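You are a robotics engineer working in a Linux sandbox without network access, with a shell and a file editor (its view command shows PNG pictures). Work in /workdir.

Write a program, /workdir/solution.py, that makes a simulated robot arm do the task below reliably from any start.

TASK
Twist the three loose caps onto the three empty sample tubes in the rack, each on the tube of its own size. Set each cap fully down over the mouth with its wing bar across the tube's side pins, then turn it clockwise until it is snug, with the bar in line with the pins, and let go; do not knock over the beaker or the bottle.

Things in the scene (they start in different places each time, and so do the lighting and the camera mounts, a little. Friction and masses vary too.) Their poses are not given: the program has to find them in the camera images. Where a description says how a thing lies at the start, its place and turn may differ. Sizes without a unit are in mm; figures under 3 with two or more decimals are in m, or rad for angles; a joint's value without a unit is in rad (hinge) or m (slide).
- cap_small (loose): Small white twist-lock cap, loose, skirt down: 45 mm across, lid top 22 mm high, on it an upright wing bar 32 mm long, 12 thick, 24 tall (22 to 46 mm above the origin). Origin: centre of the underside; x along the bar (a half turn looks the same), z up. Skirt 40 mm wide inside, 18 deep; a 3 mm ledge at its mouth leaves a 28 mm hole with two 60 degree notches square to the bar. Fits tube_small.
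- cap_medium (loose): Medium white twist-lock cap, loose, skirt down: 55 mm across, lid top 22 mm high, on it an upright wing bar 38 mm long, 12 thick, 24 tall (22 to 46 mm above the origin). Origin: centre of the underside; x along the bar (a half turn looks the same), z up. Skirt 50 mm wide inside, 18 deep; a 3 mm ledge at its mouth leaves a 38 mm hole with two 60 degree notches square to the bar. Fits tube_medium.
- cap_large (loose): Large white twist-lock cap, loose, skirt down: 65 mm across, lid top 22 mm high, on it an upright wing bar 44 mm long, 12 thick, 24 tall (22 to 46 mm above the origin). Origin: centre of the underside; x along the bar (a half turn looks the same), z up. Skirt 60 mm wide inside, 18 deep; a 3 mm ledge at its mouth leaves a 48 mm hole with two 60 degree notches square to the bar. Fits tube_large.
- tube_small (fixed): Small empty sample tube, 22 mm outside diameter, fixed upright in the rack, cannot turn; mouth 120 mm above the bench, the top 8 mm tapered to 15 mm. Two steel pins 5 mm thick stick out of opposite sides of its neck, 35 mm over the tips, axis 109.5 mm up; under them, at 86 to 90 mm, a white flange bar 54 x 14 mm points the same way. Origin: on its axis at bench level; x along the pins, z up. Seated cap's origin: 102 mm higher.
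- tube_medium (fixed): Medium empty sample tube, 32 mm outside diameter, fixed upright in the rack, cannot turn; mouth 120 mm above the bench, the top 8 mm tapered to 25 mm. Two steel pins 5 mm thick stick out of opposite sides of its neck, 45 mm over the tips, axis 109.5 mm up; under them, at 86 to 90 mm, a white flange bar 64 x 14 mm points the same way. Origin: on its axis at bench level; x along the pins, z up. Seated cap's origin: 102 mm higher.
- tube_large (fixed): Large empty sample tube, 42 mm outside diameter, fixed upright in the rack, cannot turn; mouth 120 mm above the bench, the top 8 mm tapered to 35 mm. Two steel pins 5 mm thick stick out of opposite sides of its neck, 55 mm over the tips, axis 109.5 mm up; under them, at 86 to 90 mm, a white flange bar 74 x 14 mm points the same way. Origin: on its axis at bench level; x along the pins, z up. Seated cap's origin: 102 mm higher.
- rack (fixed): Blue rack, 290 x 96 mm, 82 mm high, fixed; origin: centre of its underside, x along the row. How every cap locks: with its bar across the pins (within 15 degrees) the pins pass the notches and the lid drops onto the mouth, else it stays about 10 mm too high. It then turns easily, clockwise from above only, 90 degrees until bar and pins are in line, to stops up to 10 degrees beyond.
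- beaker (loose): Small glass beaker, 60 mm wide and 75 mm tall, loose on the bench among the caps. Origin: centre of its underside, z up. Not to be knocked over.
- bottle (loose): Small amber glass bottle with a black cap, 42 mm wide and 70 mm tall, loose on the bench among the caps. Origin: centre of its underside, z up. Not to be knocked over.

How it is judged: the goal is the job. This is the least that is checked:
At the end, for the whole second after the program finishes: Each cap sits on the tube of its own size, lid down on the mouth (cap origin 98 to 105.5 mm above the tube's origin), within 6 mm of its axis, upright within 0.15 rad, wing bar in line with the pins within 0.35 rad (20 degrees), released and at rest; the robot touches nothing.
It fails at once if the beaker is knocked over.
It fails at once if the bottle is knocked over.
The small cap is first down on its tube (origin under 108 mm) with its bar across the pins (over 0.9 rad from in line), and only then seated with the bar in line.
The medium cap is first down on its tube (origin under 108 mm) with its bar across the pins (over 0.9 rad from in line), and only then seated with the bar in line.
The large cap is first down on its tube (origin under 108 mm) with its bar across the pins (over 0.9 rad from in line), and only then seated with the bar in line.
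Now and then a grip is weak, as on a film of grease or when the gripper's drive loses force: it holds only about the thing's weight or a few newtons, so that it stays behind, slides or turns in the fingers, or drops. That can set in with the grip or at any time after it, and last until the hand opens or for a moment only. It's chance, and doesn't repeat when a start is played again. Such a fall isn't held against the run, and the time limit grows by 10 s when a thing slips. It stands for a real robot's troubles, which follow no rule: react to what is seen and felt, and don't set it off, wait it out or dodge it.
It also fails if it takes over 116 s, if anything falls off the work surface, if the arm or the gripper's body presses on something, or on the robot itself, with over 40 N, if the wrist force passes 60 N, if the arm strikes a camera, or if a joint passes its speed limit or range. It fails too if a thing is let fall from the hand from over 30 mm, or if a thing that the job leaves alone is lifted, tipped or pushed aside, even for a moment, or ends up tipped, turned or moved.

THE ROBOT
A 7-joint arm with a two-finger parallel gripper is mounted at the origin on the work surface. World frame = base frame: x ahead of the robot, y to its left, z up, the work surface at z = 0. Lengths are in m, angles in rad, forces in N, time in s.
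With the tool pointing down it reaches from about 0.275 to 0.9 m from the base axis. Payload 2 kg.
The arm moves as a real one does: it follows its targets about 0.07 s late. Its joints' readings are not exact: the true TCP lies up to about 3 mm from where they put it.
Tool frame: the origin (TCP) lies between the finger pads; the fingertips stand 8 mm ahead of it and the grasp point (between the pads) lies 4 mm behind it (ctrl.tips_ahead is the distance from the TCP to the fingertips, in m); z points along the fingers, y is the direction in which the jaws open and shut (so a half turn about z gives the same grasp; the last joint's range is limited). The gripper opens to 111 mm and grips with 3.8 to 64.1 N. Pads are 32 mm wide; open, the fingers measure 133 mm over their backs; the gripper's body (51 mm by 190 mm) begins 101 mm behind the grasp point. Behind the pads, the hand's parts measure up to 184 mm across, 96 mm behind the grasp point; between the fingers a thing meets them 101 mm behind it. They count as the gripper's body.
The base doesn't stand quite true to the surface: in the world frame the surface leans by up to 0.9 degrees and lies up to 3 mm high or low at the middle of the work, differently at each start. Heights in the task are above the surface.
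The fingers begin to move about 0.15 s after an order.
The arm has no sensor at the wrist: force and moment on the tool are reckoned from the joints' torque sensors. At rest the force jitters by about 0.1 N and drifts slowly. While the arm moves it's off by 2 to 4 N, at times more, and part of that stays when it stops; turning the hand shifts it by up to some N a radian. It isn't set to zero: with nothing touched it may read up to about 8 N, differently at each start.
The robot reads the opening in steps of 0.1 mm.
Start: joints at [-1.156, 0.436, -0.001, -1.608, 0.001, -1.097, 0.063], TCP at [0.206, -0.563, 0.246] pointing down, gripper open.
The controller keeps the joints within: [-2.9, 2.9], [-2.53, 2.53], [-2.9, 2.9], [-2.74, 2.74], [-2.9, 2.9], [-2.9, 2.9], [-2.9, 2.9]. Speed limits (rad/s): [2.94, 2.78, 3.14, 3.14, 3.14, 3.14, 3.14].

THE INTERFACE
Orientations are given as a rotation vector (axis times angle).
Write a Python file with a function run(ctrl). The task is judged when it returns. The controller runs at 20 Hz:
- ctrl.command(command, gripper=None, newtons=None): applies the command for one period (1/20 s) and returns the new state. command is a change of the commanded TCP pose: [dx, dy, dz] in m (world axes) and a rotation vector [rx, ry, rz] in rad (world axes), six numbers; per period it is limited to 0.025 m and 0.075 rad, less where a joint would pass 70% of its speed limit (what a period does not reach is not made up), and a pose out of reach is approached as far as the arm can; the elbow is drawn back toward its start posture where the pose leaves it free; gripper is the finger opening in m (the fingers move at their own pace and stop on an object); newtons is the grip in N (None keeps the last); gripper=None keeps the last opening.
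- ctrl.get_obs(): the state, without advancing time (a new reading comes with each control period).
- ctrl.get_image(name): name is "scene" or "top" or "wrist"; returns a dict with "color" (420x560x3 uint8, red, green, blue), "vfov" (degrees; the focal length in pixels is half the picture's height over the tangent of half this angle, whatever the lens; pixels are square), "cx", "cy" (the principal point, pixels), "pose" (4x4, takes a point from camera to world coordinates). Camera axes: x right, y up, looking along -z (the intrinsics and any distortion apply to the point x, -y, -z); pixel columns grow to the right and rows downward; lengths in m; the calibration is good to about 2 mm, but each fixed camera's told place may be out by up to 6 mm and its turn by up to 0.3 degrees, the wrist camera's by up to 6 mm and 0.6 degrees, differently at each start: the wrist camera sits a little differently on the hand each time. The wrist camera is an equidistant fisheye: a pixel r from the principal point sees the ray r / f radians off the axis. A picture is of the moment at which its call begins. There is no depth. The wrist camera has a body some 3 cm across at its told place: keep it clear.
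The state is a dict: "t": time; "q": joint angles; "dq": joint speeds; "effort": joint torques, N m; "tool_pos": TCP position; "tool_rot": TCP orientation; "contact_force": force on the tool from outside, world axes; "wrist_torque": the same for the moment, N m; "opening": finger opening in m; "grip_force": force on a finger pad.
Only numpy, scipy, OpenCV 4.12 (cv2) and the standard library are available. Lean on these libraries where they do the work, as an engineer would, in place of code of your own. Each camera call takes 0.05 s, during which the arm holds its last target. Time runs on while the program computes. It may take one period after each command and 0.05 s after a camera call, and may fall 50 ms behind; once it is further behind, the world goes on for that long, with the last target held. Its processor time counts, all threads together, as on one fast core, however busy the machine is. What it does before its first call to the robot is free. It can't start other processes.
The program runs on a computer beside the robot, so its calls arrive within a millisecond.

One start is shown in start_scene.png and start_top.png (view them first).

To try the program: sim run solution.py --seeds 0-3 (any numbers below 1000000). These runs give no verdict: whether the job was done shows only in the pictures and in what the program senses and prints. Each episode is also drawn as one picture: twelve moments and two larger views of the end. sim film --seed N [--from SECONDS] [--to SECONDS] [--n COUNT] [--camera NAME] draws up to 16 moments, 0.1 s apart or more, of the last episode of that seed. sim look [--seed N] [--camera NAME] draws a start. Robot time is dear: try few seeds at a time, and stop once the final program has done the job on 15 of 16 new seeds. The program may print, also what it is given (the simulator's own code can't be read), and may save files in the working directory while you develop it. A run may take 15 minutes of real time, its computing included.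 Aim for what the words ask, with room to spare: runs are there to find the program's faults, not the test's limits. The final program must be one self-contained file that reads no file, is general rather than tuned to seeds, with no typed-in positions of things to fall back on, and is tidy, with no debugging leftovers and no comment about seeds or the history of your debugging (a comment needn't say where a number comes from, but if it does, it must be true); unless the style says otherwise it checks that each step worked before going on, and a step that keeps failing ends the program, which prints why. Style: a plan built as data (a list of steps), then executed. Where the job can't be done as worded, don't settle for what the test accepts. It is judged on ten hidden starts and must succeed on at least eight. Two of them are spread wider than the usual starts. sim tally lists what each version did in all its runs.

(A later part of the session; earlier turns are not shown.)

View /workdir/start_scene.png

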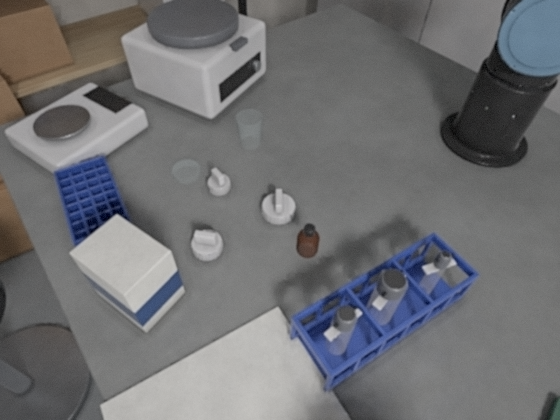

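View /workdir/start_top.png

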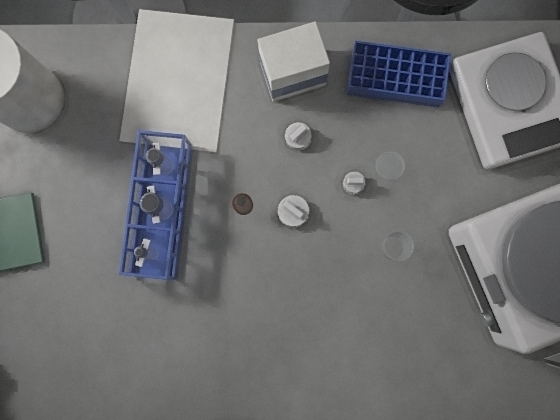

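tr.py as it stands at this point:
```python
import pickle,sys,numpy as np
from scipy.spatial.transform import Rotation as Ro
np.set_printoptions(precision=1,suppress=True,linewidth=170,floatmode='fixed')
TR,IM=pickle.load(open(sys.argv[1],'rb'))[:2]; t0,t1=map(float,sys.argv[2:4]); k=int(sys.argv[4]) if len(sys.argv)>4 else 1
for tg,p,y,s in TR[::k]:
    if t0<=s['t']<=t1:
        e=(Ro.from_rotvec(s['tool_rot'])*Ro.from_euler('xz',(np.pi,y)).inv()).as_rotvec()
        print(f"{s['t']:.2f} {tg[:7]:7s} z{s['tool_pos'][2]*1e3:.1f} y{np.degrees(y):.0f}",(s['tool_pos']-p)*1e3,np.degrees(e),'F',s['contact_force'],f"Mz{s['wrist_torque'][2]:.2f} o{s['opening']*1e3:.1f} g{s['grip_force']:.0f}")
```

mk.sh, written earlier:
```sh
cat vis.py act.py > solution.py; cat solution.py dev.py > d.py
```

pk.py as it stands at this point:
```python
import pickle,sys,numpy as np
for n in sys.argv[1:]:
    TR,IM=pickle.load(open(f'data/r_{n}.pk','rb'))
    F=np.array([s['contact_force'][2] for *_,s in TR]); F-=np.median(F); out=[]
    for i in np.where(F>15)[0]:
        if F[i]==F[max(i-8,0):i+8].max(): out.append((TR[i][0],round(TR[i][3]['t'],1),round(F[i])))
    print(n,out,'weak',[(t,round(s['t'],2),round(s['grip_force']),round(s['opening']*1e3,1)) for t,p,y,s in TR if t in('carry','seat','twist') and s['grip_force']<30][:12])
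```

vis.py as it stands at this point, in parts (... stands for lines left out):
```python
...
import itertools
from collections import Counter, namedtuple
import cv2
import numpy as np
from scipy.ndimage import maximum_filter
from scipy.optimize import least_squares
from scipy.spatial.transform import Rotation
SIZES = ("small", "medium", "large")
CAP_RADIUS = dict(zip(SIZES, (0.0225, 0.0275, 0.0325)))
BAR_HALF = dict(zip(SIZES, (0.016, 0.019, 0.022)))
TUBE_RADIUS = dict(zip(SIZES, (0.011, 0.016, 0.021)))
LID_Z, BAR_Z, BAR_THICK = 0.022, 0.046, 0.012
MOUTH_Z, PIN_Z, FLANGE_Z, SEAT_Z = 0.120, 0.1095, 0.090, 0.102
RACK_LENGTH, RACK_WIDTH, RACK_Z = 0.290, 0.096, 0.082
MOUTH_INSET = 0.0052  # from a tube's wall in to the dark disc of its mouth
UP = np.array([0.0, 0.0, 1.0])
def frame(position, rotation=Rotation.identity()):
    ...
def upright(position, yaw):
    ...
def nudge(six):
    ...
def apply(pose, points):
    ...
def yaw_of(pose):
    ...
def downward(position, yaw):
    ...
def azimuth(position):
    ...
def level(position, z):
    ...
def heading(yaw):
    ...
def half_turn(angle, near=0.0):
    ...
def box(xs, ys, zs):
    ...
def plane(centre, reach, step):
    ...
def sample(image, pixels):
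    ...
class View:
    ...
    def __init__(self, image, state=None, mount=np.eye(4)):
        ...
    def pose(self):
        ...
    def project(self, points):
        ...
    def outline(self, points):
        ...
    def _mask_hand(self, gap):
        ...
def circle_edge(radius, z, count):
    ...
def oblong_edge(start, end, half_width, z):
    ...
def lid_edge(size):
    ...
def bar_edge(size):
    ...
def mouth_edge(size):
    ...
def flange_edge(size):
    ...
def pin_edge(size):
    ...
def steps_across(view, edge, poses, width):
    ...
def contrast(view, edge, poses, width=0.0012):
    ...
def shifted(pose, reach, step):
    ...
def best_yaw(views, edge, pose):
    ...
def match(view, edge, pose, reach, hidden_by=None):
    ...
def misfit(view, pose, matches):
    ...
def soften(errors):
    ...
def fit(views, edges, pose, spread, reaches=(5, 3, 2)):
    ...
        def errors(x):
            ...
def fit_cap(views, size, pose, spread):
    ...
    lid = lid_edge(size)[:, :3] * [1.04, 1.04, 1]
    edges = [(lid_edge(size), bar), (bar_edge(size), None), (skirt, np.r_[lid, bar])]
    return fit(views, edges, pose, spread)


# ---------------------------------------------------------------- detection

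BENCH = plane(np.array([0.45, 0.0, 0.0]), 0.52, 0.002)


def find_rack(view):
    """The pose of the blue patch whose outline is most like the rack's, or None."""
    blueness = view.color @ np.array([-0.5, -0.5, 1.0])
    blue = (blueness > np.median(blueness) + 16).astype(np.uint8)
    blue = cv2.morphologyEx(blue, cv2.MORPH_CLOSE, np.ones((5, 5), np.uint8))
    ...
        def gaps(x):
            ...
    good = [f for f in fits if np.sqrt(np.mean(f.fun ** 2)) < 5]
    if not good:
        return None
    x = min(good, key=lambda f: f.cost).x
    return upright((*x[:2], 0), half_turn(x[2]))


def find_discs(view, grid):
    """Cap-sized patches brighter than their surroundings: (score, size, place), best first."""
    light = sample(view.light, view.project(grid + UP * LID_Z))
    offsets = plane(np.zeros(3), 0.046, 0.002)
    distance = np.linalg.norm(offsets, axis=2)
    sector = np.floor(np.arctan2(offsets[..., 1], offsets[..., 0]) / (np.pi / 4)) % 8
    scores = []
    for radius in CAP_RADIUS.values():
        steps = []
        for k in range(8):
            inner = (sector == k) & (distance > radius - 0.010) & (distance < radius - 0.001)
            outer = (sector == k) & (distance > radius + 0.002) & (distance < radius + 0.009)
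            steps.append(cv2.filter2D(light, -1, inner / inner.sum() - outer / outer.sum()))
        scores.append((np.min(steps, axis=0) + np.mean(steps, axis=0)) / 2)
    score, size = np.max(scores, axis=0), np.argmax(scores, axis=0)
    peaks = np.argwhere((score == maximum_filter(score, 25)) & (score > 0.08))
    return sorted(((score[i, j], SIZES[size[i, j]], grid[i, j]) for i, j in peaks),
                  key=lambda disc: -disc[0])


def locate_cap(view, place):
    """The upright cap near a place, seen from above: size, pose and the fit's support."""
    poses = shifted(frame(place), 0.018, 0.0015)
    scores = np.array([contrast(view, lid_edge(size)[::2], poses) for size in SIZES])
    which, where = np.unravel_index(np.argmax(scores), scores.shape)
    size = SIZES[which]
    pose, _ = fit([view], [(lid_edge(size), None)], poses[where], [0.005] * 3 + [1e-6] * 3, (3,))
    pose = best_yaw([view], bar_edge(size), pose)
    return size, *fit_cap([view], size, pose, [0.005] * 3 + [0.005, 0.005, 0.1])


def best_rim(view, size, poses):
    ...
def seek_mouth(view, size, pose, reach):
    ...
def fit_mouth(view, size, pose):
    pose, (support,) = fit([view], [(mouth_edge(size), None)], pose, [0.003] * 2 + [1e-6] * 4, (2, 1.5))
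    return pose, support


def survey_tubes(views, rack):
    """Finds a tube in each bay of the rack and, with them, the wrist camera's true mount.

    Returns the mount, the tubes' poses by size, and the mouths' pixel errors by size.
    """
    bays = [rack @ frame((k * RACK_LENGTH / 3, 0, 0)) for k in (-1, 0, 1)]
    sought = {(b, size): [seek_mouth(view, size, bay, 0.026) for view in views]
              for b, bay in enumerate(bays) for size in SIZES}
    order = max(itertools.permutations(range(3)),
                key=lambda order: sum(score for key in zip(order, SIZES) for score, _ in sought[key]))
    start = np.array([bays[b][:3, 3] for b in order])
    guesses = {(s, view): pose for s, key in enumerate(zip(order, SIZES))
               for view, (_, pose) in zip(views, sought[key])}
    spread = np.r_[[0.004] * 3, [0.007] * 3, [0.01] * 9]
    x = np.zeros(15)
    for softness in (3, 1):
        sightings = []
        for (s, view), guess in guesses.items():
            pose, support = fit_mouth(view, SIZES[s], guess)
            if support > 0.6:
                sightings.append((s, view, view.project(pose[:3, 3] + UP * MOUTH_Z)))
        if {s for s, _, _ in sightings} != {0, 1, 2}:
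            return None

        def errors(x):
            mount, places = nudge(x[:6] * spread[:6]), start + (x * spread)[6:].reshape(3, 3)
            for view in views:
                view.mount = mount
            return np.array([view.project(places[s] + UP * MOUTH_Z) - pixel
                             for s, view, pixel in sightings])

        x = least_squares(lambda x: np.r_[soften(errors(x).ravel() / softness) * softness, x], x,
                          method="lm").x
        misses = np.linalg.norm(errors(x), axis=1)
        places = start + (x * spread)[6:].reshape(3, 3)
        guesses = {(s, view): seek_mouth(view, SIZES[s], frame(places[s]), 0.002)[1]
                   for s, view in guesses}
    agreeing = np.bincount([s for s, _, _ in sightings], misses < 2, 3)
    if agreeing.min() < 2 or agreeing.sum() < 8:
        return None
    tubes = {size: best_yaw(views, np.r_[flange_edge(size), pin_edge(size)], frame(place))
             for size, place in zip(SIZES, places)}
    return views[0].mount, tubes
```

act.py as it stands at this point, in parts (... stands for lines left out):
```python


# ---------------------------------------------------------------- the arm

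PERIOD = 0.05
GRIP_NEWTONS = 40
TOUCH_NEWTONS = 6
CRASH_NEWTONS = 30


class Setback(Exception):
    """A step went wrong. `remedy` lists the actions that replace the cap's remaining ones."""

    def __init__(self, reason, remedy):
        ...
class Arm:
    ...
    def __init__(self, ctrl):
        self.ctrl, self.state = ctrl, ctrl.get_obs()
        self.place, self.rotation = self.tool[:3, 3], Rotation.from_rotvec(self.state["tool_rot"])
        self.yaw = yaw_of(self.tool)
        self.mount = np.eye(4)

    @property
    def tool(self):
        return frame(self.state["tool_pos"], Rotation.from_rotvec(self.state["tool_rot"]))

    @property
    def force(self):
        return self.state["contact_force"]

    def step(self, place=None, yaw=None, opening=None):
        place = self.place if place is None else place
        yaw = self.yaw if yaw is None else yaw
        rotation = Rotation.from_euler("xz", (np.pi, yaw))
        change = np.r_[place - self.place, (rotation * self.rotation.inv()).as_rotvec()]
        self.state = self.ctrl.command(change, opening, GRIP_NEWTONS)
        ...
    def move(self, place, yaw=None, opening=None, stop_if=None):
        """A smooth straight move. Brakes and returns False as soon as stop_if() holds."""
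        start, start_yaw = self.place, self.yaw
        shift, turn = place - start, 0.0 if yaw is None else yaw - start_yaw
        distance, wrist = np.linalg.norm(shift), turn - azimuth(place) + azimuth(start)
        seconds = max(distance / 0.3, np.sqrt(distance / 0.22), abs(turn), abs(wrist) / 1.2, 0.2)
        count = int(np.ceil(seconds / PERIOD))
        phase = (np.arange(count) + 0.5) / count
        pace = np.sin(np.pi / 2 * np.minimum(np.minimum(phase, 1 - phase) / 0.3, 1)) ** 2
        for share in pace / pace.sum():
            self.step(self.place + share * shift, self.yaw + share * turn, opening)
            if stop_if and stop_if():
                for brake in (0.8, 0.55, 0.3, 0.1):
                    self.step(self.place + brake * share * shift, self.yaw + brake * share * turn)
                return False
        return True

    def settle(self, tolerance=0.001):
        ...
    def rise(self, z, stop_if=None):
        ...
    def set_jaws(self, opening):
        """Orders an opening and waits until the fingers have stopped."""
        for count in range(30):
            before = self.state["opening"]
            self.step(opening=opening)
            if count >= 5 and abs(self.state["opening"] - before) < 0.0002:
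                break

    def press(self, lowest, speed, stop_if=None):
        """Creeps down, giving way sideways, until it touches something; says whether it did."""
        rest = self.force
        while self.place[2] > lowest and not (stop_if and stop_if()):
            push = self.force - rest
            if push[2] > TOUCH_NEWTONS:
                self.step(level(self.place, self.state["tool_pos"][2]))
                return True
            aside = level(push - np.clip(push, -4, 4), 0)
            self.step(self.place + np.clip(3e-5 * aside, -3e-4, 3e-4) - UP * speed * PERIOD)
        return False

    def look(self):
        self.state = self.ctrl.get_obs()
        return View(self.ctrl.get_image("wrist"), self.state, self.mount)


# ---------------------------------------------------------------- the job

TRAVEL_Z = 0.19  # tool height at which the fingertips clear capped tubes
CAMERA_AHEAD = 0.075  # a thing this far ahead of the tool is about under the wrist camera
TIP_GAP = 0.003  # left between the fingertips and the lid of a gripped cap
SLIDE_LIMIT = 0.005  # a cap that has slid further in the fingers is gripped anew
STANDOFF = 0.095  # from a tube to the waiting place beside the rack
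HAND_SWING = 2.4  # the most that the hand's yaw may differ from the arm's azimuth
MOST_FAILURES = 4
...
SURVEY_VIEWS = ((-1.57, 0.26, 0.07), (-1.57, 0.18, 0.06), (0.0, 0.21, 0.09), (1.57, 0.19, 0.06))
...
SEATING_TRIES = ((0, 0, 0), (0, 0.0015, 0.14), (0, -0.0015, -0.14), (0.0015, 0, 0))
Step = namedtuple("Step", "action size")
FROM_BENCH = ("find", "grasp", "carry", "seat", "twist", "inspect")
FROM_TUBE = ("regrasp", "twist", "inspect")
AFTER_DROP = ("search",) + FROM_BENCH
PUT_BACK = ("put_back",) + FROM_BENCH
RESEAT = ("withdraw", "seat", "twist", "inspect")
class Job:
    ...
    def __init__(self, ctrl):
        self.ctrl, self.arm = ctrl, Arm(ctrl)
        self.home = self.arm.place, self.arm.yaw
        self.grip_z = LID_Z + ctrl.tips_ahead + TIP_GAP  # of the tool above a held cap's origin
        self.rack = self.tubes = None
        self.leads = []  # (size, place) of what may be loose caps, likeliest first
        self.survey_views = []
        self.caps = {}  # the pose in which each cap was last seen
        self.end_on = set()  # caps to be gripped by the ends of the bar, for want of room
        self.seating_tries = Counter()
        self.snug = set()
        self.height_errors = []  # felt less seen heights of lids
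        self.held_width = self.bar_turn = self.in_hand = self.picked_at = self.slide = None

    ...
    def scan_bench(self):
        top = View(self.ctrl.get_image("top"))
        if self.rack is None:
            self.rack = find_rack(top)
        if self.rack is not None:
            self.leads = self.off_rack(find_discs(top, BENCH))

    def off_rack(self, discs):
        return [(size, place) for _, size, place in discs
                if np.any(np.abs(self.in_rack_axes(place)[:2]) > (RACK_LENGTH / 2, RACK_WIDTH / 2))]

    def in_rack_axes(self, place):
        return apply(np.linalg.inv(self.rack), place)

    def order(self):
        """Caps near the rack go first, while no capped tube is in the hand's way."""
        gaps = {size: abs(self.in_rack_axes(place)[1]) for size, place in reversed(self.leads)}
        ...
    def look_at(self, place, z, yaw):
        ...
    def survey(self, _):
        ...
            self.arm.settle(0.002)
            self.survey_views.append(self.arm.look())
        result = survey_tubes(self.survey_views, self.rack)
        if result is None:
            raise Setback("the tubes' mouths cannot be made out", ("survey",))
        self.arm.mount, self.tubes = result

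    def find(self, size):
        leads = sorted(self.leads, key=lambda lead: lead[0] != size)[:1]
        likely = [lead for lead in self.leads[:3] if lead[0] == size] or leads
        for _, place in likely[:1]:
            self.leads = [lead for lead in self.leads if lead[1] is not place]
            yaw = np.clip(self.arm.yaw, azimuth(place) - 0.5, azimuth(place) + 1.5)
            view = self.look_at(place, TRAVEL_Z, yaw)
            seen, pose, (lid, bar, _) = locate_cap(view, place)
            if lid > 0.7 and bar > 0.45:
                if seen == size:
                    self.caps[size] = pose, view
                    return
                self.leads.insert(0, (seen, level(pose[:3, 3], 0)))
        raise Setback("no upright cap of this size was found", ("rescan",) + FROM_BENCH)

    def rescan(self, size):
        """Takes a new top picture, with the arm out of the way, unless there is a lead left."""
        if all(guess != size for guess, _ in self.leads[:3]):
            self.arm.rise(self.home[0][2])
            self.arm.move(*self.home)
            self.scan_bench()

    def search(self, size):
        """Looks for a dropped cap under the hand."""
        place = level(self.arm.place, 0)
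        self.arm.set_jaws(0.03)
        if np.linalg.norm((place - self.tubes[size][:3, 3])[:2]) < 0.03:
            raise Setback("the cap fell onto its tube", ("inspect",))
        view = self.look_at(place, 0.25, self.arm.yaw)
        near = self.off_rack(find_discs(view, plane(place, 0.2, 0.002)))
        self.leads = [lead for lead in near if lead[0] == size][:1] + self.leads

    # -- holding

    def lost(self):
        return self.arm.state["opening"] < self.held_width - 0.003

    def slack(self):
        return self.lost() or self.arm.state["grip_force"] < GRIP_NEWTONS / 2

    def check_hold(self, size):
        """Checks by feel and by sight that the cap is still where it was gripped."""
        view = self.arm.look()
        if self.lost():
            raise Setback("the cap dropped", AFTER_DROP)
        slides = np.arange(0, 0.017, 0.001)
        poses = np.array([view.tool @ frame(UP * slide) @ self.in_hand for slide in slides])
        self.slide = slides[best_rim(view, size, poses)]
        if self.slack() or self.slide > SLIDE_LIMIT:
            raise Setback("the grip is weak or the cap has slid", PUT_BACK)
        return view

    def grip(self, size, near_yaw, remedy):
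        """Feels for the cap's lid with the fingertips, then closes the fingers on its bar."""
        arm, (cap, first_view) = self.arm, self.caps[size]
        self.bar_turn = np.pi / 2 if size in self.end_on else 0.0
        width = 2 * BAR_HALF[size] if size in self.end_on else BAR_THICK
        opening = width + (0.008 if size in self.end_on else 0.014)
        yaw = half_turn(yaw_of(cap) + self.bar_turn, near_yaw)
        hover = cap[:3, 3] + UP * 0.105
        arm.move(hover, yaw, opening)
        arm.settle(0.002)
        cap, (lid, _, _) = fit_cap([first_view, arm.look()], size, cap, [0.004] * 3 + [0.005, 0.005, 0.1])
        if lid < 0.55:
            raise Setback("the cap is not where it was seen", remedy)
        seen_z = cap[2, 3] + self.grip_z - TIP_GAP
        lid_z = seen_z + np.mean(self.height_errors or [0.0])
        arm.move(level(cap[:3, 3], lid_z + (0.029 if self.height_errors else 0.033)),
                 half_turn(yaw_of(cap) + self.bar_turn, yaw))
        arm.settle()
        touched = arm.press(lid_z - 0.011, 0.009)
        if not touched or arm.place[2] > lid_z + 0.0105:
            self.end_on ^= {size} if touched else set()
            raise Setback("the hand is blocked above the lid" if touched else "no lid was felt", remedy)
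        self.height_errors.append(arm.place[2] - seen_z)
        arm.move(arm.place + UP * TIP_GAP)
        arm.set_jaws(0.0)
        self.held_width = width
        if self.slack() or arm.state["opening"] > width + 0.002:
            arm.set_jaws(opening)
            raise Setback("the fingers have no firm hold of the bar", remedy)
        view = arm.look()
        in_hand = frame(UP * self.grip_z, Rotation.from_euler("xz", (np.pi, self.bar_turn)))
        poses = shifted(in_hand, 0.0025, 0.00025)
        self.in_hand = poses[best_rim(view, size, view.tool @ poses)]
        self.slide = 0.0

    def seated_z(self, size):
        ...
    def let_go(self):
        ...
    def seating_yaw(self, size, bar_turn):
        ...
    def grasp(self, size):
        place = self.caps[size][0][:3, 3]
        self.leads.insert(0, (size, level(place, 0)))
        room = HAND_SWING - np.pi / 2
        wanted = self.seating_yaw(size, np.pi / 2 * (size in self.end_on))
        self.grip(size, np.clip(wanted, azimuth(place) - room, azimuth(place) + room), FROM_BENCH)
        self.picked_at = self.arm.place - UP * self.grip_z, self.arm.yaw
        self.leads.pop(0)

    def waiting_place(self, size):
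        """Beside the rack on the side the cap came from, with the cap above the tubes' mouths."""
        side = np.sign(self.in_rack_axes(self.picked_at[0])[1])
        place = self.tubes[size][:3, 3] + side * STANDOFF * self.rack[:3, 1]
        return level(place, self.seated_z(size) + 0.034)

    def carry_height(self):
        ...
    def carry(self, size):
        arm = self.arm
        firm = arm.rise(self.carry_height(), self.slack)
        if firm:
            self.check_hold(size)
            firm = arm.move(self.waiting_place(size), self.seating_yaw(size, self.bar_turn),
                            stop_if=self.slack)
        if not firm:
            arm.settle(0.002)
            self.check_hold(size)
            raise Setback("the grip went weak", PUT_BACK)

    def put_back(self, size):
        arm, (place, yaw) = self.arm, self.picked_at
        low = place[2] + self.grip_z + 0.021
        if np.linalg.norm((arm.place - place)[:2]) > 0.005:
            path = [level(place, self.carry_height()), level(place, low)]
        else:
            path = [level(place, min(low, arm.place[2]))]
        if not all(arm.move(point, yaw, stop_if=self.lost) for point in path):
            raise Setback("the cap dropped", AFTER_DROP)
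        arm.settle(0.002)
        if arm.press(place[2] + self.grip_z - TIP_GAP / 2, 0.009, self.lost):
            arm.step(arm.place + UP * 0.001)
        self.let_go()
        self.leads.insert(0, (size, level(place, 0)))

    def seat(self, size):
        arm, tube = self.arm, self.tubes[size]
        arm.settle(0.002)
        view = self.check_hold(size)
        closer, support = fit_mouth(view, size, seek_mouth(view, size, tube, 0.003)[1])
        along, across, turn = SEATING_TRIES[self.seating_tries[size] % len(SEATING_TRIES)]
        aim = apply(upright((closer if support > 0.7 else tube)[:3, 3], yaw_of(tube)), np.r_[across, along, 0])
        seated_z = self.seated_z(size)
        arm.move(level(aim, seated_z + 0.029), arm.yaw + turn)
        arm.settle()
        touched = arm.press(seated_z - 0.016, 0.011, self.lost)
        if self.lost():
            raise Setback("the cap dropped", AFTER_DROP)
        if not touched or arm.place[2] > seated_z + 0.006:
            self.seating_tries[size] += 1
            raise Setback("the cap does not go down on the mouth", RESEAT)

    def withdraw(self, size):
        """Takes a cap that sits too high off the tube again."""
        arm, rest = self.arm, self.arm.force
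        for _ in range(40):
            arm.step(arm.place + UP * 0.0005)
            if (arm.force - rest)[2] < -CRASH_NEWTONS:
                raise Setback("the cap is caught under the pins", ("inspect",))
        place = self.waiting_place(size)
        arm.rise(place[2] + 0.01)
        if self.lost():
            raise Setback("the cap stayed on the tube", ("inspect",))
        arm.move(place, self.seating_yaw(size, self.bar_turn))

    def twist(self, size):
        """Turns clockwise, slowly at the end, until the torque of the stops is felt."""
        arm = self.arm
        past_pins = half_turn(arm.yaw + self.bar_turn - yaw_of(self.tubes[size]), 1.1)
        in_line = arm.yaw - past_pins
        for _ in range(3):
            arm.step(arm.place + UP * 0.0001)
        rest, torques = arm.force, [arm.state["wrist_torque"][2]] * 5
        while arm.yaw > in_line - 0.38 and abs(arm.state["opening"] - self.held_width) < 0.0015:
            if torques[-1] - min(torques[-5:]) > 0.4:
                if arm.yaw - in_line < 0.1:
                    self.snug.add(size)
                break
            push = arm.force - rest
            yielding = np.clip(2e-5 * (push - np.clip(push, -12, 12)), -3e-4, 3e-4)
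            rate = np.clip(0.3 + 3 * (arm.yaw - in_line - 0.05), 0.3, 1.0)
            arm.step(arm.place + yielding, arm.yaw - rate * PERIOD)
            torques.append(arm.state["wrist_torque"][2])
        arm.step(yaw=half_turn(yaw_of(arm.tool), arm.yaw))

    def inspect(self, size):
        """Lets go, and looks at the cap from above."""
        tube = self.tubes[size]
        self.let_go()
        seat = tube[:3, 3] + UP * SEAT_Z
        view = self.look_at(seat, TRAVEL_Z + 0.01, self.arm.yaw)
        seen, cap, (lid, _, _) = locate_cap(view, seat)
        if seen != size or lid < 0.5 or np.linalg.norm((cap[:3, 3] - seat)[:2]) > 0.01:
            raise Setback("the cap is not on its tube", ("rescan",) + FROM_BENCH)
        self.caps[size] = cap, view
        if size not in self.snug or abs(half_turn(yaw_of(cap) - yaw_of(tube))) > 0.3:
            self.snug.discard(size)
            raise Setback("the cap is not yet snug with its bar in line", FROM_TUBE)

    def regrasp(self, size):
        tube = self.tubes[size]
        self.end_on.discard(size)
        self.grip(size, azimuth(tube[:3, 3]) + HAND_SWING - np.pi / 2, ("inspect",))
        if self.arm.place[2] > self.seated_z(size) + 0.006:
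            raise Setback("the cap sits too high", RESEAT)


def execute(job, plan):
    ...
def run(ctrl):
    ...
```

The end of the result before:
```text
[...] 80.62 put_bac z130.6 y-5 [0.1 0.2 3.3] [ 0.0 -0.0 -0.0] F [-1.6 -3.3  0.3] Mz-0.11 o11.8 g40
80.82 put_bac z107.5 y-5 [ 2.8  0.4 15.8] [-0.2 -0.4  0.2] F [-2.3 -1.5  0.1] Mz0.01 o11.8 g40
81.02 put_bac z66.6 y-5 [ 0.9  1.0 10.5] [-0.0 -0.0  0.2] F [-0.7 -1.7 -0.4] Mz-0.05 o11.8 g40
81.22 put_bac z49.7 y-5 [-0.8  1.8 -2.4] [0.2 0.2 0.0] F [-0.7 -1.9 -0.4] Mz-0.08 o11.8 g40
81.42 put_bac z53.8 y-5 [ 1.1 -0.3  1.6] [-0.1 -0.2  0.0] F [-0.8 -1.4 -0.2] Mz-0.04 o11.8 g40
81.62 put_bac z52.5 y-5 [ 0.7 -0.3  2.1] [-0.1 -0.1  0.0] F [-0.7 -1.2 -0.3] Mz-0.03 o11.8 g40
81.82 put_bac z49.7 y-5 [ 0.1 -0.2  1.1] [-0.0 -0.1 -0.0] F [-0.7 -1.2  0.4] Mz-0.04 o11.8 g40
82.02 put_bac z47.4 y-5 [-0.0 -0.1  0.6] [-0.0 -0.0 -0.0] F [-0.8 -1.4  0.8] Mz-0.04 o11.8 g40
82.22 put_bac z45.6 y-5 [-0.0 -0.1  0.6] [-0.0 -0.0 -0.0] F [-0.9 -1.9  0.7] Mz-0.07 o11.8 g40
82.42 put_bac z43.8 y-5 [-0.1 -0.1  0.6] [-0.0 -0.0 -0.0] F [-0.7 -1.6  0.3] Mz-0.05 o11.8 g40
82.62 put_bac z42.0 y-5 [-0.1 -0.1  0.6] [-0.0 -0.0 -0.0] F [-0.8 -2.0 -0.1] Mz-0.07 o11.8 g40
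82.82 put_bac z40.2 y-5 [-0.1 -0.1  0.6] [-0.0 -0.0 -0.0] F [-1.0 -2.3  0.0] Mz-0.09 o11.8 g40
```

```bash
cd /workdir; python3 tr.py data/r_7.pk 32.4 37.5 3; python3 tr.py data/r_7.pk 78.2 78.6;  cat > t8.py <<'E'
exec(open('solution.py').read())
import pickle,sys
np.set_printoptions(precision=1,suppress=True,linewidth=170)
for n,top in ((6,4),(7,5),(9,6),(8,7),(5,0),(3,1),(2,2),(4,3)):
    TR,IM=pickle.load(open(f'data/r_{n}.pk','rb'))
    rack=find_rack(View(pickle.load(open(f'data/top_{top}.pk','rb'))[0][1]))
    V=[View(im,st) for t,im,st,m in IM if t=='survey']; m,T=survey_tubes(V,rack)
    print(n,'mount',m[:3,3]*1e3,np.degrees(Rotation.from_matrix(m[:3,:3]).as_rotvec()))
    for t,im,st,mm in IM:
        if t=='seat':
            v=View(im,st,mm); r=[]
            for size in SIZES:
                c,s=fit_mouth(v,size,seek_mouth(v,size,T[size],0.003)[1]); r.append(f"{size[0]} {(c[:2,3]-T[size][:2,3])*1e3} {s:.2f} d{np.linalg.norm((v.tool[:3,3]-T[size][:3,3])[:2])*1e3:.0f}")
            print('   ',r,st['q'][[0,2,4]])
E
python3 t8.py
```

```text
32.42 seat    z162.3 y86 [-0.1 -0.1  1.0] [ 0.0 -0.0 -0.0] F [-4.4 -4.1  0.3] Mz0.40 o11.8 g40
32.57 seat    z160.3 y86 [-0.1 -0.1  0.7] [ 0.0 -0.0 -0.0] F [-4.9 -3.8  0.4] Mz0.42 o11.8 g40
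32.72 seat    z158.7 y86 [-0.1 -0.1  0.7] [ 0.0 -0.0 -0.0] F [-4.3 -4.0  0.5] Mz0.39 o11.8 g40
32.87 seat    z157.0 y86 [-0.1 -0.1  0.7] [ 0.0 -0.0 -0.0] F [-4.3 -4.2  0.3] Mz0.39 o11.8 g40
33.02 seat    z155.4 y86 [-0.1 -0.1  0.7] [ 0.0 -0.0 -0.0] F [-4.3 -4.2  0.2] Mz0.39 o11.8 g40
33.17 seat    z153.7 y86 [-0.1 -0.1  0.7] [ 0.0 -0.0 -0.0] F [-4.2 -4.2  0.1] Mz0.39 o11.8 g40
33.32 seat    z152.1 y86 [-0.1 -0.1  0.7] [ 0.0 -0.0 -0.0] F [-3.8 -4.3  0.7] Mz0.36 o11.8 g40
33.47 seat    z150.4 y86 [-0.1 -0.1  0.7] [ 0.0 -0.0 -0.0] F [-3.6 -4.2  0.5] Mz0.36 o11.8 g40
33.62 seat    z148.8 y86 [-0.1 -0.1  0.7] [ 0.0 -0.0 -0.0] F [-3.6 -4.5  0.2] Mz0.36 o11.8 g40
33.77 seat    z147.1 y86 [-0.1 -0.1  0.7] [ 0.0 -0.0 -0.0] F [-3.7 -4.6  0.2] Mz0.38 o11.8 g40
33.92 seat    z145.5 y86 [-0.1 -0.1  0.7] [ 0.0 -0.0  0.0] F [-3.7 -4.9  0.4] Mz0.39 o11.8 g40
34.07 seat    z143.8 y86 [-0.1 -0.1  0.7] [ 0.0 -0.0 -0.0] F [-3.7 -4.8  0.5] Mz0.39 o11.8 g40
34.22 seat    z142.2 y86 [-0.1 -0.1  0.7] [ 0.0 -0.0 -0.0] F [-4.1 -4.6  0.6] Mz0.39 o11.8 g40
34.37 seat    z140.5 y86 [-0.1 -0.1  0.7] [ 0.0 -0.0 -0.0] F [-4.1 -4.9  0.2] Mz0.43 o11.8 g40
34.52 twist   z140.2 y86 [-0.1 -0.1 -0.1] [-0.0  0.0  0.0] F [-7.1 -4.6 15.9] Mz0.42 o11.8 g40
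34.67 twist   z140.3 y83 [-0.0 -0.1 -0.3] [-0.0  0.0  2.4] F [-6.4 -4.7 11.2] Mz0.48 o11.8 g40
34.82 twist   z140.3 y75 [ 0.0 -0.8 -0.1] [ 0.0 -0.0  3.5] F [-5.2 -4.2  1.5] Mz0.42 o11.8 g40
34.97 twist   z140.3 y66 [-0.2 -0.8 -0.1] [-0.1  0.0  3.6] F [-5.9 -5.2  5.7] Mz0.41 o11.8 g40
35.12 twist   z140.3 y57 [-0.3 -0.6 -0.1] [-0.0  0.0  3.6] F [-5.1 -5.1  6.0] Mz0.33 o11.8 g40
35.27 twist   z140.3 y49 [-0.3 -0.6 -0.1] [-0.0  0.0  3.6] F [-5.6 -4.1  6.0] Mz0.31 o11.8 g40
35.42 twist   z140.3 y40 [-0.3 -0.6 -0.1] [-0.0  0.0  3.6] F [-5.4 -4.1  7.6] Mz0.25 o11.8 g40
35.57 twist   z140.3 y32 [-0.3 -0.6 -0.1] [-0.1  0.0  3.6] F [-4.5 -3.2  7.4] Mz0.17 o11.8 g40
35.72 twist   z140.4 y23 [-0.3 -0.6 -0.1] [-0.1  0.0  3.6] F [-5.1 -2.5  7.5] Mz0.18 o11.8 g40
35.87 twist   z140.4 y14 [-0.3 -0.6 -0.1] [-0.1  0.0  3.6] F [-4.5 -2.9  7.6] Mz0.10 o11.8 g40
36.02 twist   z140.4 y6 [-0.3 -0.6 -0.1] [-0.1  0.0  3.2] F [-4.9 -1.9  8.0] Mz0.10 o11.8 g40
36.17 twist   z140.4 y1 [-0.3 -0.6 -0.1] [-0.1  0.0  2.0] F [-3.7 -2.3 10.8] Mz0.01 o11.8 g40
36.32 twist   z140.4 y-2 [-0.3 -0.5 -0.1] [-0.1  0.0  1.3] F [-4.0 -2.0 10.2] Mz0.01 o11.8 g40
36.47 twist   z140.3 y-4 [-0.3 -0.5 -0.1] [-0.1  0.1  1.1] F [-5.3 -1.8 17.9] Mz0.04 o11.8 g40
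36.62 twist   z140.4 y-7 [-0.2 -0.4 -0.1] [-0.1  0.1  1.1] F [-5.1 -2.7 13.1] Mz0.02 o11.8 g40
36.77 twist   z140.4 y-10 [-0.0 -0.3 -0.1] [-0.1  0.1  1.1] F [-4.0 -2.3 12.7] Mz0.00 o11.8 g40
36.92 twist   z140.4 y-12 [-0.0 -0.2 -0.1] [-0.1  0.1  1.1] F [-4.5 -2.0 12.4] Mz0.12 o11.8 g40
37.07 inspect z140.3 y-12 [ 0.0 -0.2 -0.1] [-0.1  0.1 -0.2] F [-4.5 -2.9 16.6] Mz0.14 o11.8 g40
37.22 inspect z140.1 y-12 [ 0.2 -0.1 -0.3] [-0.1  0.0  0.0] F [-1.1 -1.7  0.5] Mz-0.06 o18.1 g0
37.37 inspect z139.5 y-12 [-0.4 -0.3 -0.9] [-0.1  0.1 -0.0] F [-1.2 -2.1  0.4] Mz-0.08 o25.6 g0
78.22 carry   z162.6 y74 [ -9.6 -19.0  -1.3] [-0.0 -0.1 -4.8] F [-4.7 -4.1 -0.0] Mz0.39 o11.8 g30
78.27 carry   z164.3 y78 [ -9.6 -19.0  -1.3] [-0.0 -0.1 -4.8] F [-5.2 -4.4 -0.5] Mz0.42 o12.0 g5
78.32 carry   z165.8 y81 [ -8.3 -15.7  -1.0] [-0.0 -0.1 -4.1] F [-4.2 -4.7 -0.0] Mz0.42 o12.0 g3
78.37 carry   z167.1 y83 [-5.8 -9.6 -0.7] [ 0.1 -0.1 -2.9] F [-3.3 -3.8  0.4] Mz0.42 o11.8 g40
78.42 carry   z167.8 y84 [-3.1 -2.4 -0.5] [ 0.1 -0.1 -1.5] F [-4.2 -2.5 -0.1] Mz0.46 o11.8 g40
78.47 carry   z167.9 y85 [-1.1  3.3 -0.5] [ 0.2 -0.1 -0.4] F [-3.8 -3.6  0.2] Mz0.50 o11.8 g40
78.52 carry   z167.8 y85 [-0.1  6.0 -0.7] [ 0.2 -0.0  0.4] F [-3.8 -3.6 -0.4] Mz0.45 o11.8 g40
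78.57 carry   z167.7 y85 [-0.3  4.8 -0.7] [0.1 0.0 0.5] F [-3.5 -4.4 -0.6] Mz0.42 o11.8 g40
6 mount [-0.4  0.3 -1.1] [ 0.1  0.1 -0.2]
    ['s [0.8 1.2] 1.00 d129', 'm [0.3 1.2] 1.00 d207', 'l [2.1 1.4] 1.00 d95'] [ 0.2 -0.   0. ]
    ['s [ 0.  -0.1] 1.00 d94', 'm [ 0.1 -0. ] 0.95 d138', 'l [3.4 2.5] 0.25 d135'] [ 0.   0.2 -0.1]
7 mount [ 2.9  0.2 -0.9] [ 0.2  0.1 -0.1]
    ['s [0.5 2.1] 1.00 d214', 'm [1.5 2.1] 0.95 d139', 'l [1.9 2. ] 1.00 d97'] [ 0.4 -0.2  0.1]
    ['s [-0.1  0.4] 0.88 d130', 'm [-0.3  0.4] 1.00 d95', 'l [ 3.4 -0.6] 0.23 d143'] [ 0.3 -0.   0. ]
    ['s [-1.1 -0.9] 1.00 d97', 'm [-2.2 -2.1] 0.35 d131', 'l [ 0.9 -3.3] 0.35 d216'] [-0.1  0.3 -0.2]
Traceback (most recent call last):
  File "/workdir/t8.py", line 7, in <module>
    V=[View(im,st) for t,im,st,m in IM if t=='survey']; m,T=survey_tubes(V,rack)
                                                        ^^^
TypeError: cannot unpack non-iterable NoneType object
```

```bash
cd /workdir; python3 - <<'E'
def rep(a,b):
    global s
    assert s.count(a)==1,a
    s=s.replace(a,b)
def between(a,b,new):
    global s
    i=s.index(a);j=s.index(b,i); s=s[:i]+new+s[j:]
s=open('vis.py').read()
between('def find_discs','def locate_cap','''def find_discs(view, grid):
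    """Cap-sized patches that are brighter than their surroundings on all sides, best first."""
    light = sample(view.light, view.project(grid + UP * LID_Z))
    offsets = plane(np.zeros(3), 0.046, 0.002)
    distance = np.linalg.norm(offsets, axis=2)
    sector = np.floor(np.arctan2(offsets[..., 1], offsets[..., 0]) / (np.pi / 4)) % 8
    scores = []
    for radius in CAP_RADIUS.values():
        steps = []
        for k in range(8):
            inner = (sector == k) & (distance > radius - 0.010) & (distance < radius - 0.001)
            outer = (sector == k) & (distance > radius + 0.002) & (distance < radius + 0.009)
            steps.append(cv2.filter2D(light, -1, inner / inner.sum() - outer / outer.sum()))
        weakest = np.min(steps, axis=0)
        scores.append((weakest + np.mean(steps, axis=0)) / 2 * (weakest > 0.06))
    score, size = np.max(scores, axis=0), np.argmax(scores, axis=0)
    peaks = np.argwhere((score == maximum_filter(score, 21)) & (score > 0.12))
    peaks = sorted(map(tuple, peaks), key=lambda peak: -score[peak])
    return [Lead(SIZES[size[peak]], grid[peak]) for peak in peaks]


''')
rep('''BENCH = plane(np.array([0.45, 0.0, 0.0]), 0.52, 0.002)
''','''BENCH = plane(np.array([0.45, 0.0, 0.0]), 0.52, 0.002)  # the region that is searched

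Lead = namedtuple("Lead", "size place")  # something that may be a loose cap
''')
rep('''    Returns the mount, the tubes' poses by size, and the mouths' pixel errors by size.''','''    Returns the mount and the tubes' poses by size, or None if the views do not agree.''')
open('vis.py','w').write(s)

s=open('act.py').read()
rep("        self.mount = np.eye(4)\n","        self.mount = np.eye(4)\n        self.free_force = self.state[\"contact_force\"]\n")
rep('''    @property
    def force(self):
        return self.state["contact_force"]
''','''    @property
    def push(self):
        """The force on the tool, less what was read in the free before the last press."""
        return self.state["contact_force"] - self.free_force
''')
between("        rest = self.force\n","        return False\n\n    def look",'''        self.free_force = self.state["contact_force"]
        while self.place[2] > lowest and not (stop_if and stop_if()):
            if self.push[2] > TOUCH_NEWTONS or np.linalg.norm(self.push) > JAM_NEWTONS:
                self.step(level(self.place, self.state["tool_pos"][2] + 0.0002))
                return True
            self.step(self.place + self.give_way((4, 4, np.inf)) - UP * speed * PERIOD)
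''')
rep('''    def press(''','''    def give_way(self, allowed):
        """One period's shift that relieves the force beyond what is allowed along each axis."""
        excess = self.push - np.clip(self.push, -np.array(allowed), allowed)
        return np.clip(2e-5 * excess, -3e-4, 3e-4)

    def press(''')
rep("CRASH_NEWTONS = 30","JAM_NEWTONS = 30")
rep("TRAVEL_Z = 0.19 ","REACH = 0.29, 0.86  # from the base axis, with some room to spare\nTRAVEL_Z = 0.20 ")
rep("self.leads = []  # (size, place) of what may be loose caps, likeliest first","self.leads = []  # likeliest first")
rep('''        self.end_on = set()''','''        self.strayed = set()  # caps that have fallen, and so may lie close to something
        self.end_on = set()''')
rep("self.leads = self.off_rack(find_discs(top, BENCH))","self.leads = self.within_reach(find_discs(top, BENCH))")
between("    def off_rack","    def in_rack_axes",'''    def within_reach(self, leads):
        rack = np.array([RACK_LENGTH, RACK_WIDTH]) / 2 + 0.012
        return [lead for lead in leads if REACH[0] < np.linalg.norm(lead.place[:2]) < REACH[1]
                and np.any(np.abs(self.in_rack_axes(lead.place)[:2]) > rack)]

''')
between("    def find(self","    # -- holding",'''    def find(self, size):
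        """Visits the likeliest leads until the wrist camera shows the cap, standing upright."""
        for lead in sorted(self.leads[:4], key=lambda lead: lead.size != size)[:3]:
            self.leads = [other for other in self.leads if other is not lead]
            yaw = np.clip(self.arm.yaw, azimuth(lead.place) - 0.5, azimuth(lead.place) + 1.0)
            view = self.look_at(lead.place, TRAVEL_Z, yaw)
            seen, pose, (lid, bar, _) = locate_cap(view, lead.place)
            if lid > 0.7 and bar > 0.45:
                self.leads.insert(0, Lead(seen, level(pose[:3, 3], 0)))
                if seen == size:
                    self.caps[size] = pose, view
                    return
        raise Setback("no upright cap of this size is to be seen", ("rescan",) + FROM_BENCH)

    def rescan(self, _):
        """Takes a new top picture, with the arm out of the way."""
        self.arm.rise(self.home[0][2])
        self.arm.move(*self.home)
        self.scan_bench()

    def cap_on_tube(self, view, size):
        """The cap's pose if the view shows it on its tube, else None."""
        seat = self.tubes[size][:3, 3] + UP * SEAT_Z
        seen, cap, (lid, _, _) = locate_cap(view, seat)
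        on_tube = seen == size and lid > 0.5 and np.linalg.norm((cap[:3, 3] - seat)[:2]) < 0.01
        return cap if on_tube else None

    def search(self, size):
        """Looks for a dropped cap on its tube and on the bench below the hand."""
        place = level(self.arm.place, 0)
        self.arm.set_jaws(0.03)
        view = self.look_at(place, 0.26, self.arm.yaw)
        if self.cap_on_tube(view, size) is not None:
            raise Setback("the cap fell onto its tube", ("inspect",))
        self.strayed.add(size)
        near = self.within_reach(find_discs(view, plane(place, 0.2, 0.002)))
        self.leads = [lead for lead in near if lead.size == size][:1] + self.leads
        if all(lead.size != size for lead in self.leads[:1]):
            raise Setback("the cap is not below the hand", ("rescan",) + FROM_BENCH)

''')
between("    def check_hold","    def grip(",'''    def measure_slide(self, view, size):
        slides = np.arange(0, 0.017, 0.001)
        poses = np.array([view.tool @ frame(UP * slide) @ self.in_hand for slide in slides])
        self.slide = slides[best_rim(view, size, poses)]

    def check_hold(self, size):
        """Checks by feel and by sight that the cap is still where it was gripped."""
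        view = self.arm.look()
        if self.lost():
            raise Setback("the cap dropped", AFTER_DROP)
        self.measure_slide(view, size)
        if self.slack():
            raise Setback("the grip is weak", PUT_BACK)
        if self.slide > SLIDE_LIMIT:
            raise Setback("the cap has slid in the fingers", PUT_BACK)
        return view

''')
rep("opening = width + (0.008 if size in self.end_on else 0.014)","opening = width + (0.008 if size in self.end_on | self.strayed else 0.014)")
rep('''        hover = cap[:3, 3] + UP * 0.105
        arm.move(hover, yaw, opening)
''','''        arm.move(level(cap[:3, 3], arm.place[2]), yaw, opening)
        arm.move(cap[:3, 3] + UP * 0.105)
''')
rep('''        arm.move(level(cap[:3, 3], lid_z + (0.029 if self.height_errors else 0.033)),
                 half_turn(yaw_of(cap) + self.bar_turn, yaw))
''','''        creep = RACK_Z - LID_Z + 0.008 if size in self.strayed else BAR_Z - LID_Z + 0.007
        arm.move(level(cap[:3, 3], lid_z + creep), half_turn(yaw_of(cap) + self.bar_turn, yaw))
''')
rep('''        if not touched or arm.place[2] > lid_z + 0.0105:
            self.end_on ^= {size} if touched else set()
            raise Setback("the hand is blocked above the lid" if touched else "no lid was felt", remedy)
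''','''        if not touched:
            raise Setback("no lid was felt", remedy)
        if arm.place[2] > lid_z + 0.0105:
            self.end_on ^= {size}
            raise Setback("the hand is blocked above the lid", remedy)
''')
rep('''        self.leads.insert(0, (size, level(place, 0)))
        room''','''        room''')
rep('''        self.leads.pop(0)
''','''        self.leads = [lead for lead in self.leads if np.linalg.norm((lead.place - place)[:2]) > 0.03]
''')
rep("return level(place, self.seated_z(size) + 0.034)","return level(place, max(self.seated_z(size) + 0.034, self.carry_height()))")
rep('''raise Setback("the grip went weak", PUT_BACK)''','''raise Setback("the grip was weak for a moment, but held", ("carry", "seat", "twist", "inspect"))''')
rep("self.grip_z + 0.021","self.grip_z + 0.023")
rep("self.leads.insert(0, (size, level(place, 0)))","self.leads.insert(0, Lead(size, level(place, 0)))")
between("        if not touched or arm.place[2] > seated_z","    def withdraw",'''        if touched and arm.place[2] > seated_z + 0.006:
            self.measure_slide(arm.look(), size)
        if not touched or arm.place[2] > self.seated_z(size) + 0.006:
            self.seating_tries[size] += 1
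            raise Setback("the cap does not go down on the mouth",
                          ("withdraw",) + PUT_BACK if self.seating_tries[size] == 2 else RESEAT)

''')
rep('''        arm, rest = self.arm, self.arm.force
        for _ in range(40):
            arm.step(arm.place + UP * 0.0005)
            if (arm.force - rest)[2] < -CRASH_NEWTONS:''','''        arm = self.arm
        for _ in range(25):
            arm.step(arm.place + UP * 0.0005)
            if arm.push[2] < -JAM_NEWTONS / 2:''')
rep("arm.rise(place[2] + 0.01)","arm.rise(place[2] + 0.012)")
rep("arm.move(place, self.seating_yaw(size, self.bar_turn))","arm.move(level(place, arm.place[2]), self.seating_yaw(size, self.bar_turn))")
between("        for _ in range(3):\n            arm.step(arm.place + UP * 0.0001)","        arm.step(yaw=half_turn",'''        for _ in range(3):
            arm.step(arm.place + UP * 0.0001)
        torques = [arm.state["wrist_torque"][2]]
        while arm.yaw > in_line - 0.38 and np.linalg.norm(arm.push) < JAM_NEWTONS:
            if abs(arm.state["opening"] - self.held_width) > 0.0015:
                break
            if torques[-1] - min(torques[-5:]) > SNUG_TORQUE:
                if arm.yaw - in_line < 0.15:
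                    self.snug.add(size)
                break
            rate = np.clip(0.3 + 3 * (arm.yaw - in_line - 0.08), 0.3, 1.0)
            arm.step(arm.place + arm.give_way((14, 14, 5)), arm.yaw - rate * PERIOD)
            torques.append(arm.state["wrist_torque"][2])
''')
rep("JAM_NEWTONS = 30\n","JAM_NEWTONS = 30\nSNUG_TORQUE = 0.4\n")
between("        seat = tube[:3, 3] + UP * SEAT_Z\n        view = self.look_at(seat","        self.caps[size] = cap, view",'''        view = self.look_at(tube[:3, 3], TRAVEL_Z + 0.02, self.arm.yaw)
        cap = self.cap_on_tube(view, size)
        if cap is None:
            self.snug.discard(size)
            raise Setback("the cap is not on its tube", AFTER_DROP)
''')
rep("        self.end_on.discard(size)\n","        self.end_on.discard(size)\n        self.strayed.discard(size)\n")
open('act.py','w').write(s)
E
cat > inj2.py <<'E'

ST={'k':-1,'done':set()}
_find=Job.find
def _f(s,size):
    if size not in ST: ST['k']+=1; ST[size]=ST['k']
    if ST[size]==0 and 'e' not in ST['done']: ST['done'].add('e'); s.end_on.add(size); print('end-on',size)
    _find(s,size)
Job.find=_f
_seat=Job.seat
def _se(s,size):
    global SEATING_TRIES
    keep=SEATING_TRIES
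    if ST[size]==1 and 'y' not in ST['done']:
        ST['done'].add('y'); SEATING_TRIES=(({'small':(0,0,0.6),'medium':(0,0.004,0),'large':(0.004,0,0)}[size]),); print('bad aim',size,SEATING_TRIES)
    try: _seat(s,size)
    finally: SEATING_TRIES=keep
    if ST[size]==2 and 't' not in ST['done']:
        ST['done'].add('t'); print('abort twist'); s.arm.move(s.arm.place+UP*0.0005,s.arm.yaw-0.5); raise Setback('injected',('inspect',))
Job.seat=_se
E
sh mk.sh; cat d.py inj2.py > di.py; sim run di.py --seeds 10-13
```

```text
seed 10: ran (83.21 s, 0.66 s of it while the program computed)
  peaks (forces smoothed over 0.04 s; joint_speed as a share of its limit): {'wrist_N': 23.57, 'joint_speed': 0.51}
  printed:
    end-on small
    bad aim medium ((0, 0.004, 0),)
    41.5 s, seat (medium): the cap does not go down on the mouth
    abort twist
    69.8 s, seat (large): injected
    71.6 s, inspect (large): the cap is not yet snug with its bar in line
    All three caps are on and snug.
    r_11 s: seat+3.4 sl0 xy0.5 tw-4 saw-0 z103 | m: seat+3.5 sl0 xy2.1 tw-5 saw-4 z100 | l: seat+4.5 sl0 xy1.2 tw-7 saw-5 z102 |
seed 11: ran (81.64 s, 0.69 s of it while the program computed)
  peaks (forces smoothed over 0.04 s; joint_speed as a share of its limit): {'wrist_N': 18.61, 'joint_speed': 0.56}
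  printed:
    end-on small
    bad aim large ((0.004, 0, 0),)
    abort twist
    67.8 s, seat (medium): injected
    69.7 s, inspect (medium): the cap is not yet snug with its bar in line
    All three caps are on and snug.
    r_12 s: seat-1.2 sl3 xy3.5 tw-6 saw+2 z101 | l: seat+0.4 sl0 xy3.7 tw-8 saw-6 z100 | m: seat+0.8 sl0 xy0.4 tw-6 saw-4 z102 |
seed 12: stopped at 116.01 s: out of time (116.01 s, 0.64 s of it while the program computed)
  peaks (forces smoothed over 0.04 s; joint_speed as a share of its limit): {'wrist_N': 19.06, 'joint_speed': 0.53}
  printed:
    end-on medium
    bad aim small ((0, 0, 0.6),)
    38.3 s, seat (small): the cap has slid in the fingers
    54.4 s, seat (small): the cap has slid in the fingers
    77.4 s, inspect (small): the cap is not yet snug with its bar in line
    abort twist
    104.6 s, seat (large): injected
    106.5 s, inspect (large): the cap is not yet snug with its bar in line
    r_13 m: seat-1.3 sl0 xy1.4 tw-5 saw-3 z104 | s: seat-0.4 sl5 xy1.6 tw+56 tw-4 saw+0 z106 | l: seat-1.7 sl0 xy0.3 tw-8
seed 13: ran (83.24 s, 0.64 s of it while the program computed)
  peaks (forces smoothed over 0.04 s; joint_speed as a share of its limit): {'wrist_N': 18.42, 'joint_speed': 0.56}
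  printed:
    end-on large
    bad aim medium ((0, 0.004, 0),)
    43.0 s, seat (medium): the cap does not go down on the mouth
    abort twist
    70.3 s, seat (small): injected
    72.0 s, inspect (small): the cap is not yet snug with its bar in line
    All three caps are on and snug.
    r_10 l: seat-1.7 sl2 xy1.4 tw-8 saw-7 z98 | m: seat-1.1 sl0 xy1.7 tw-6 saw-4 z103 | s: seat-0.9 sl0 xy0.7 tw-4 saw-0 z102 |
seed 10 drawn, picture: /workdir/pics/film_33_10.png
seed 11 drawn, picture: /workdir/pics/film_33_11.png
seed 12 drawn, picture: /workdir/pics/film_33_12.png
seed 13 drawn, picture: /workdir/pics/film_33_13.png
4 run
```

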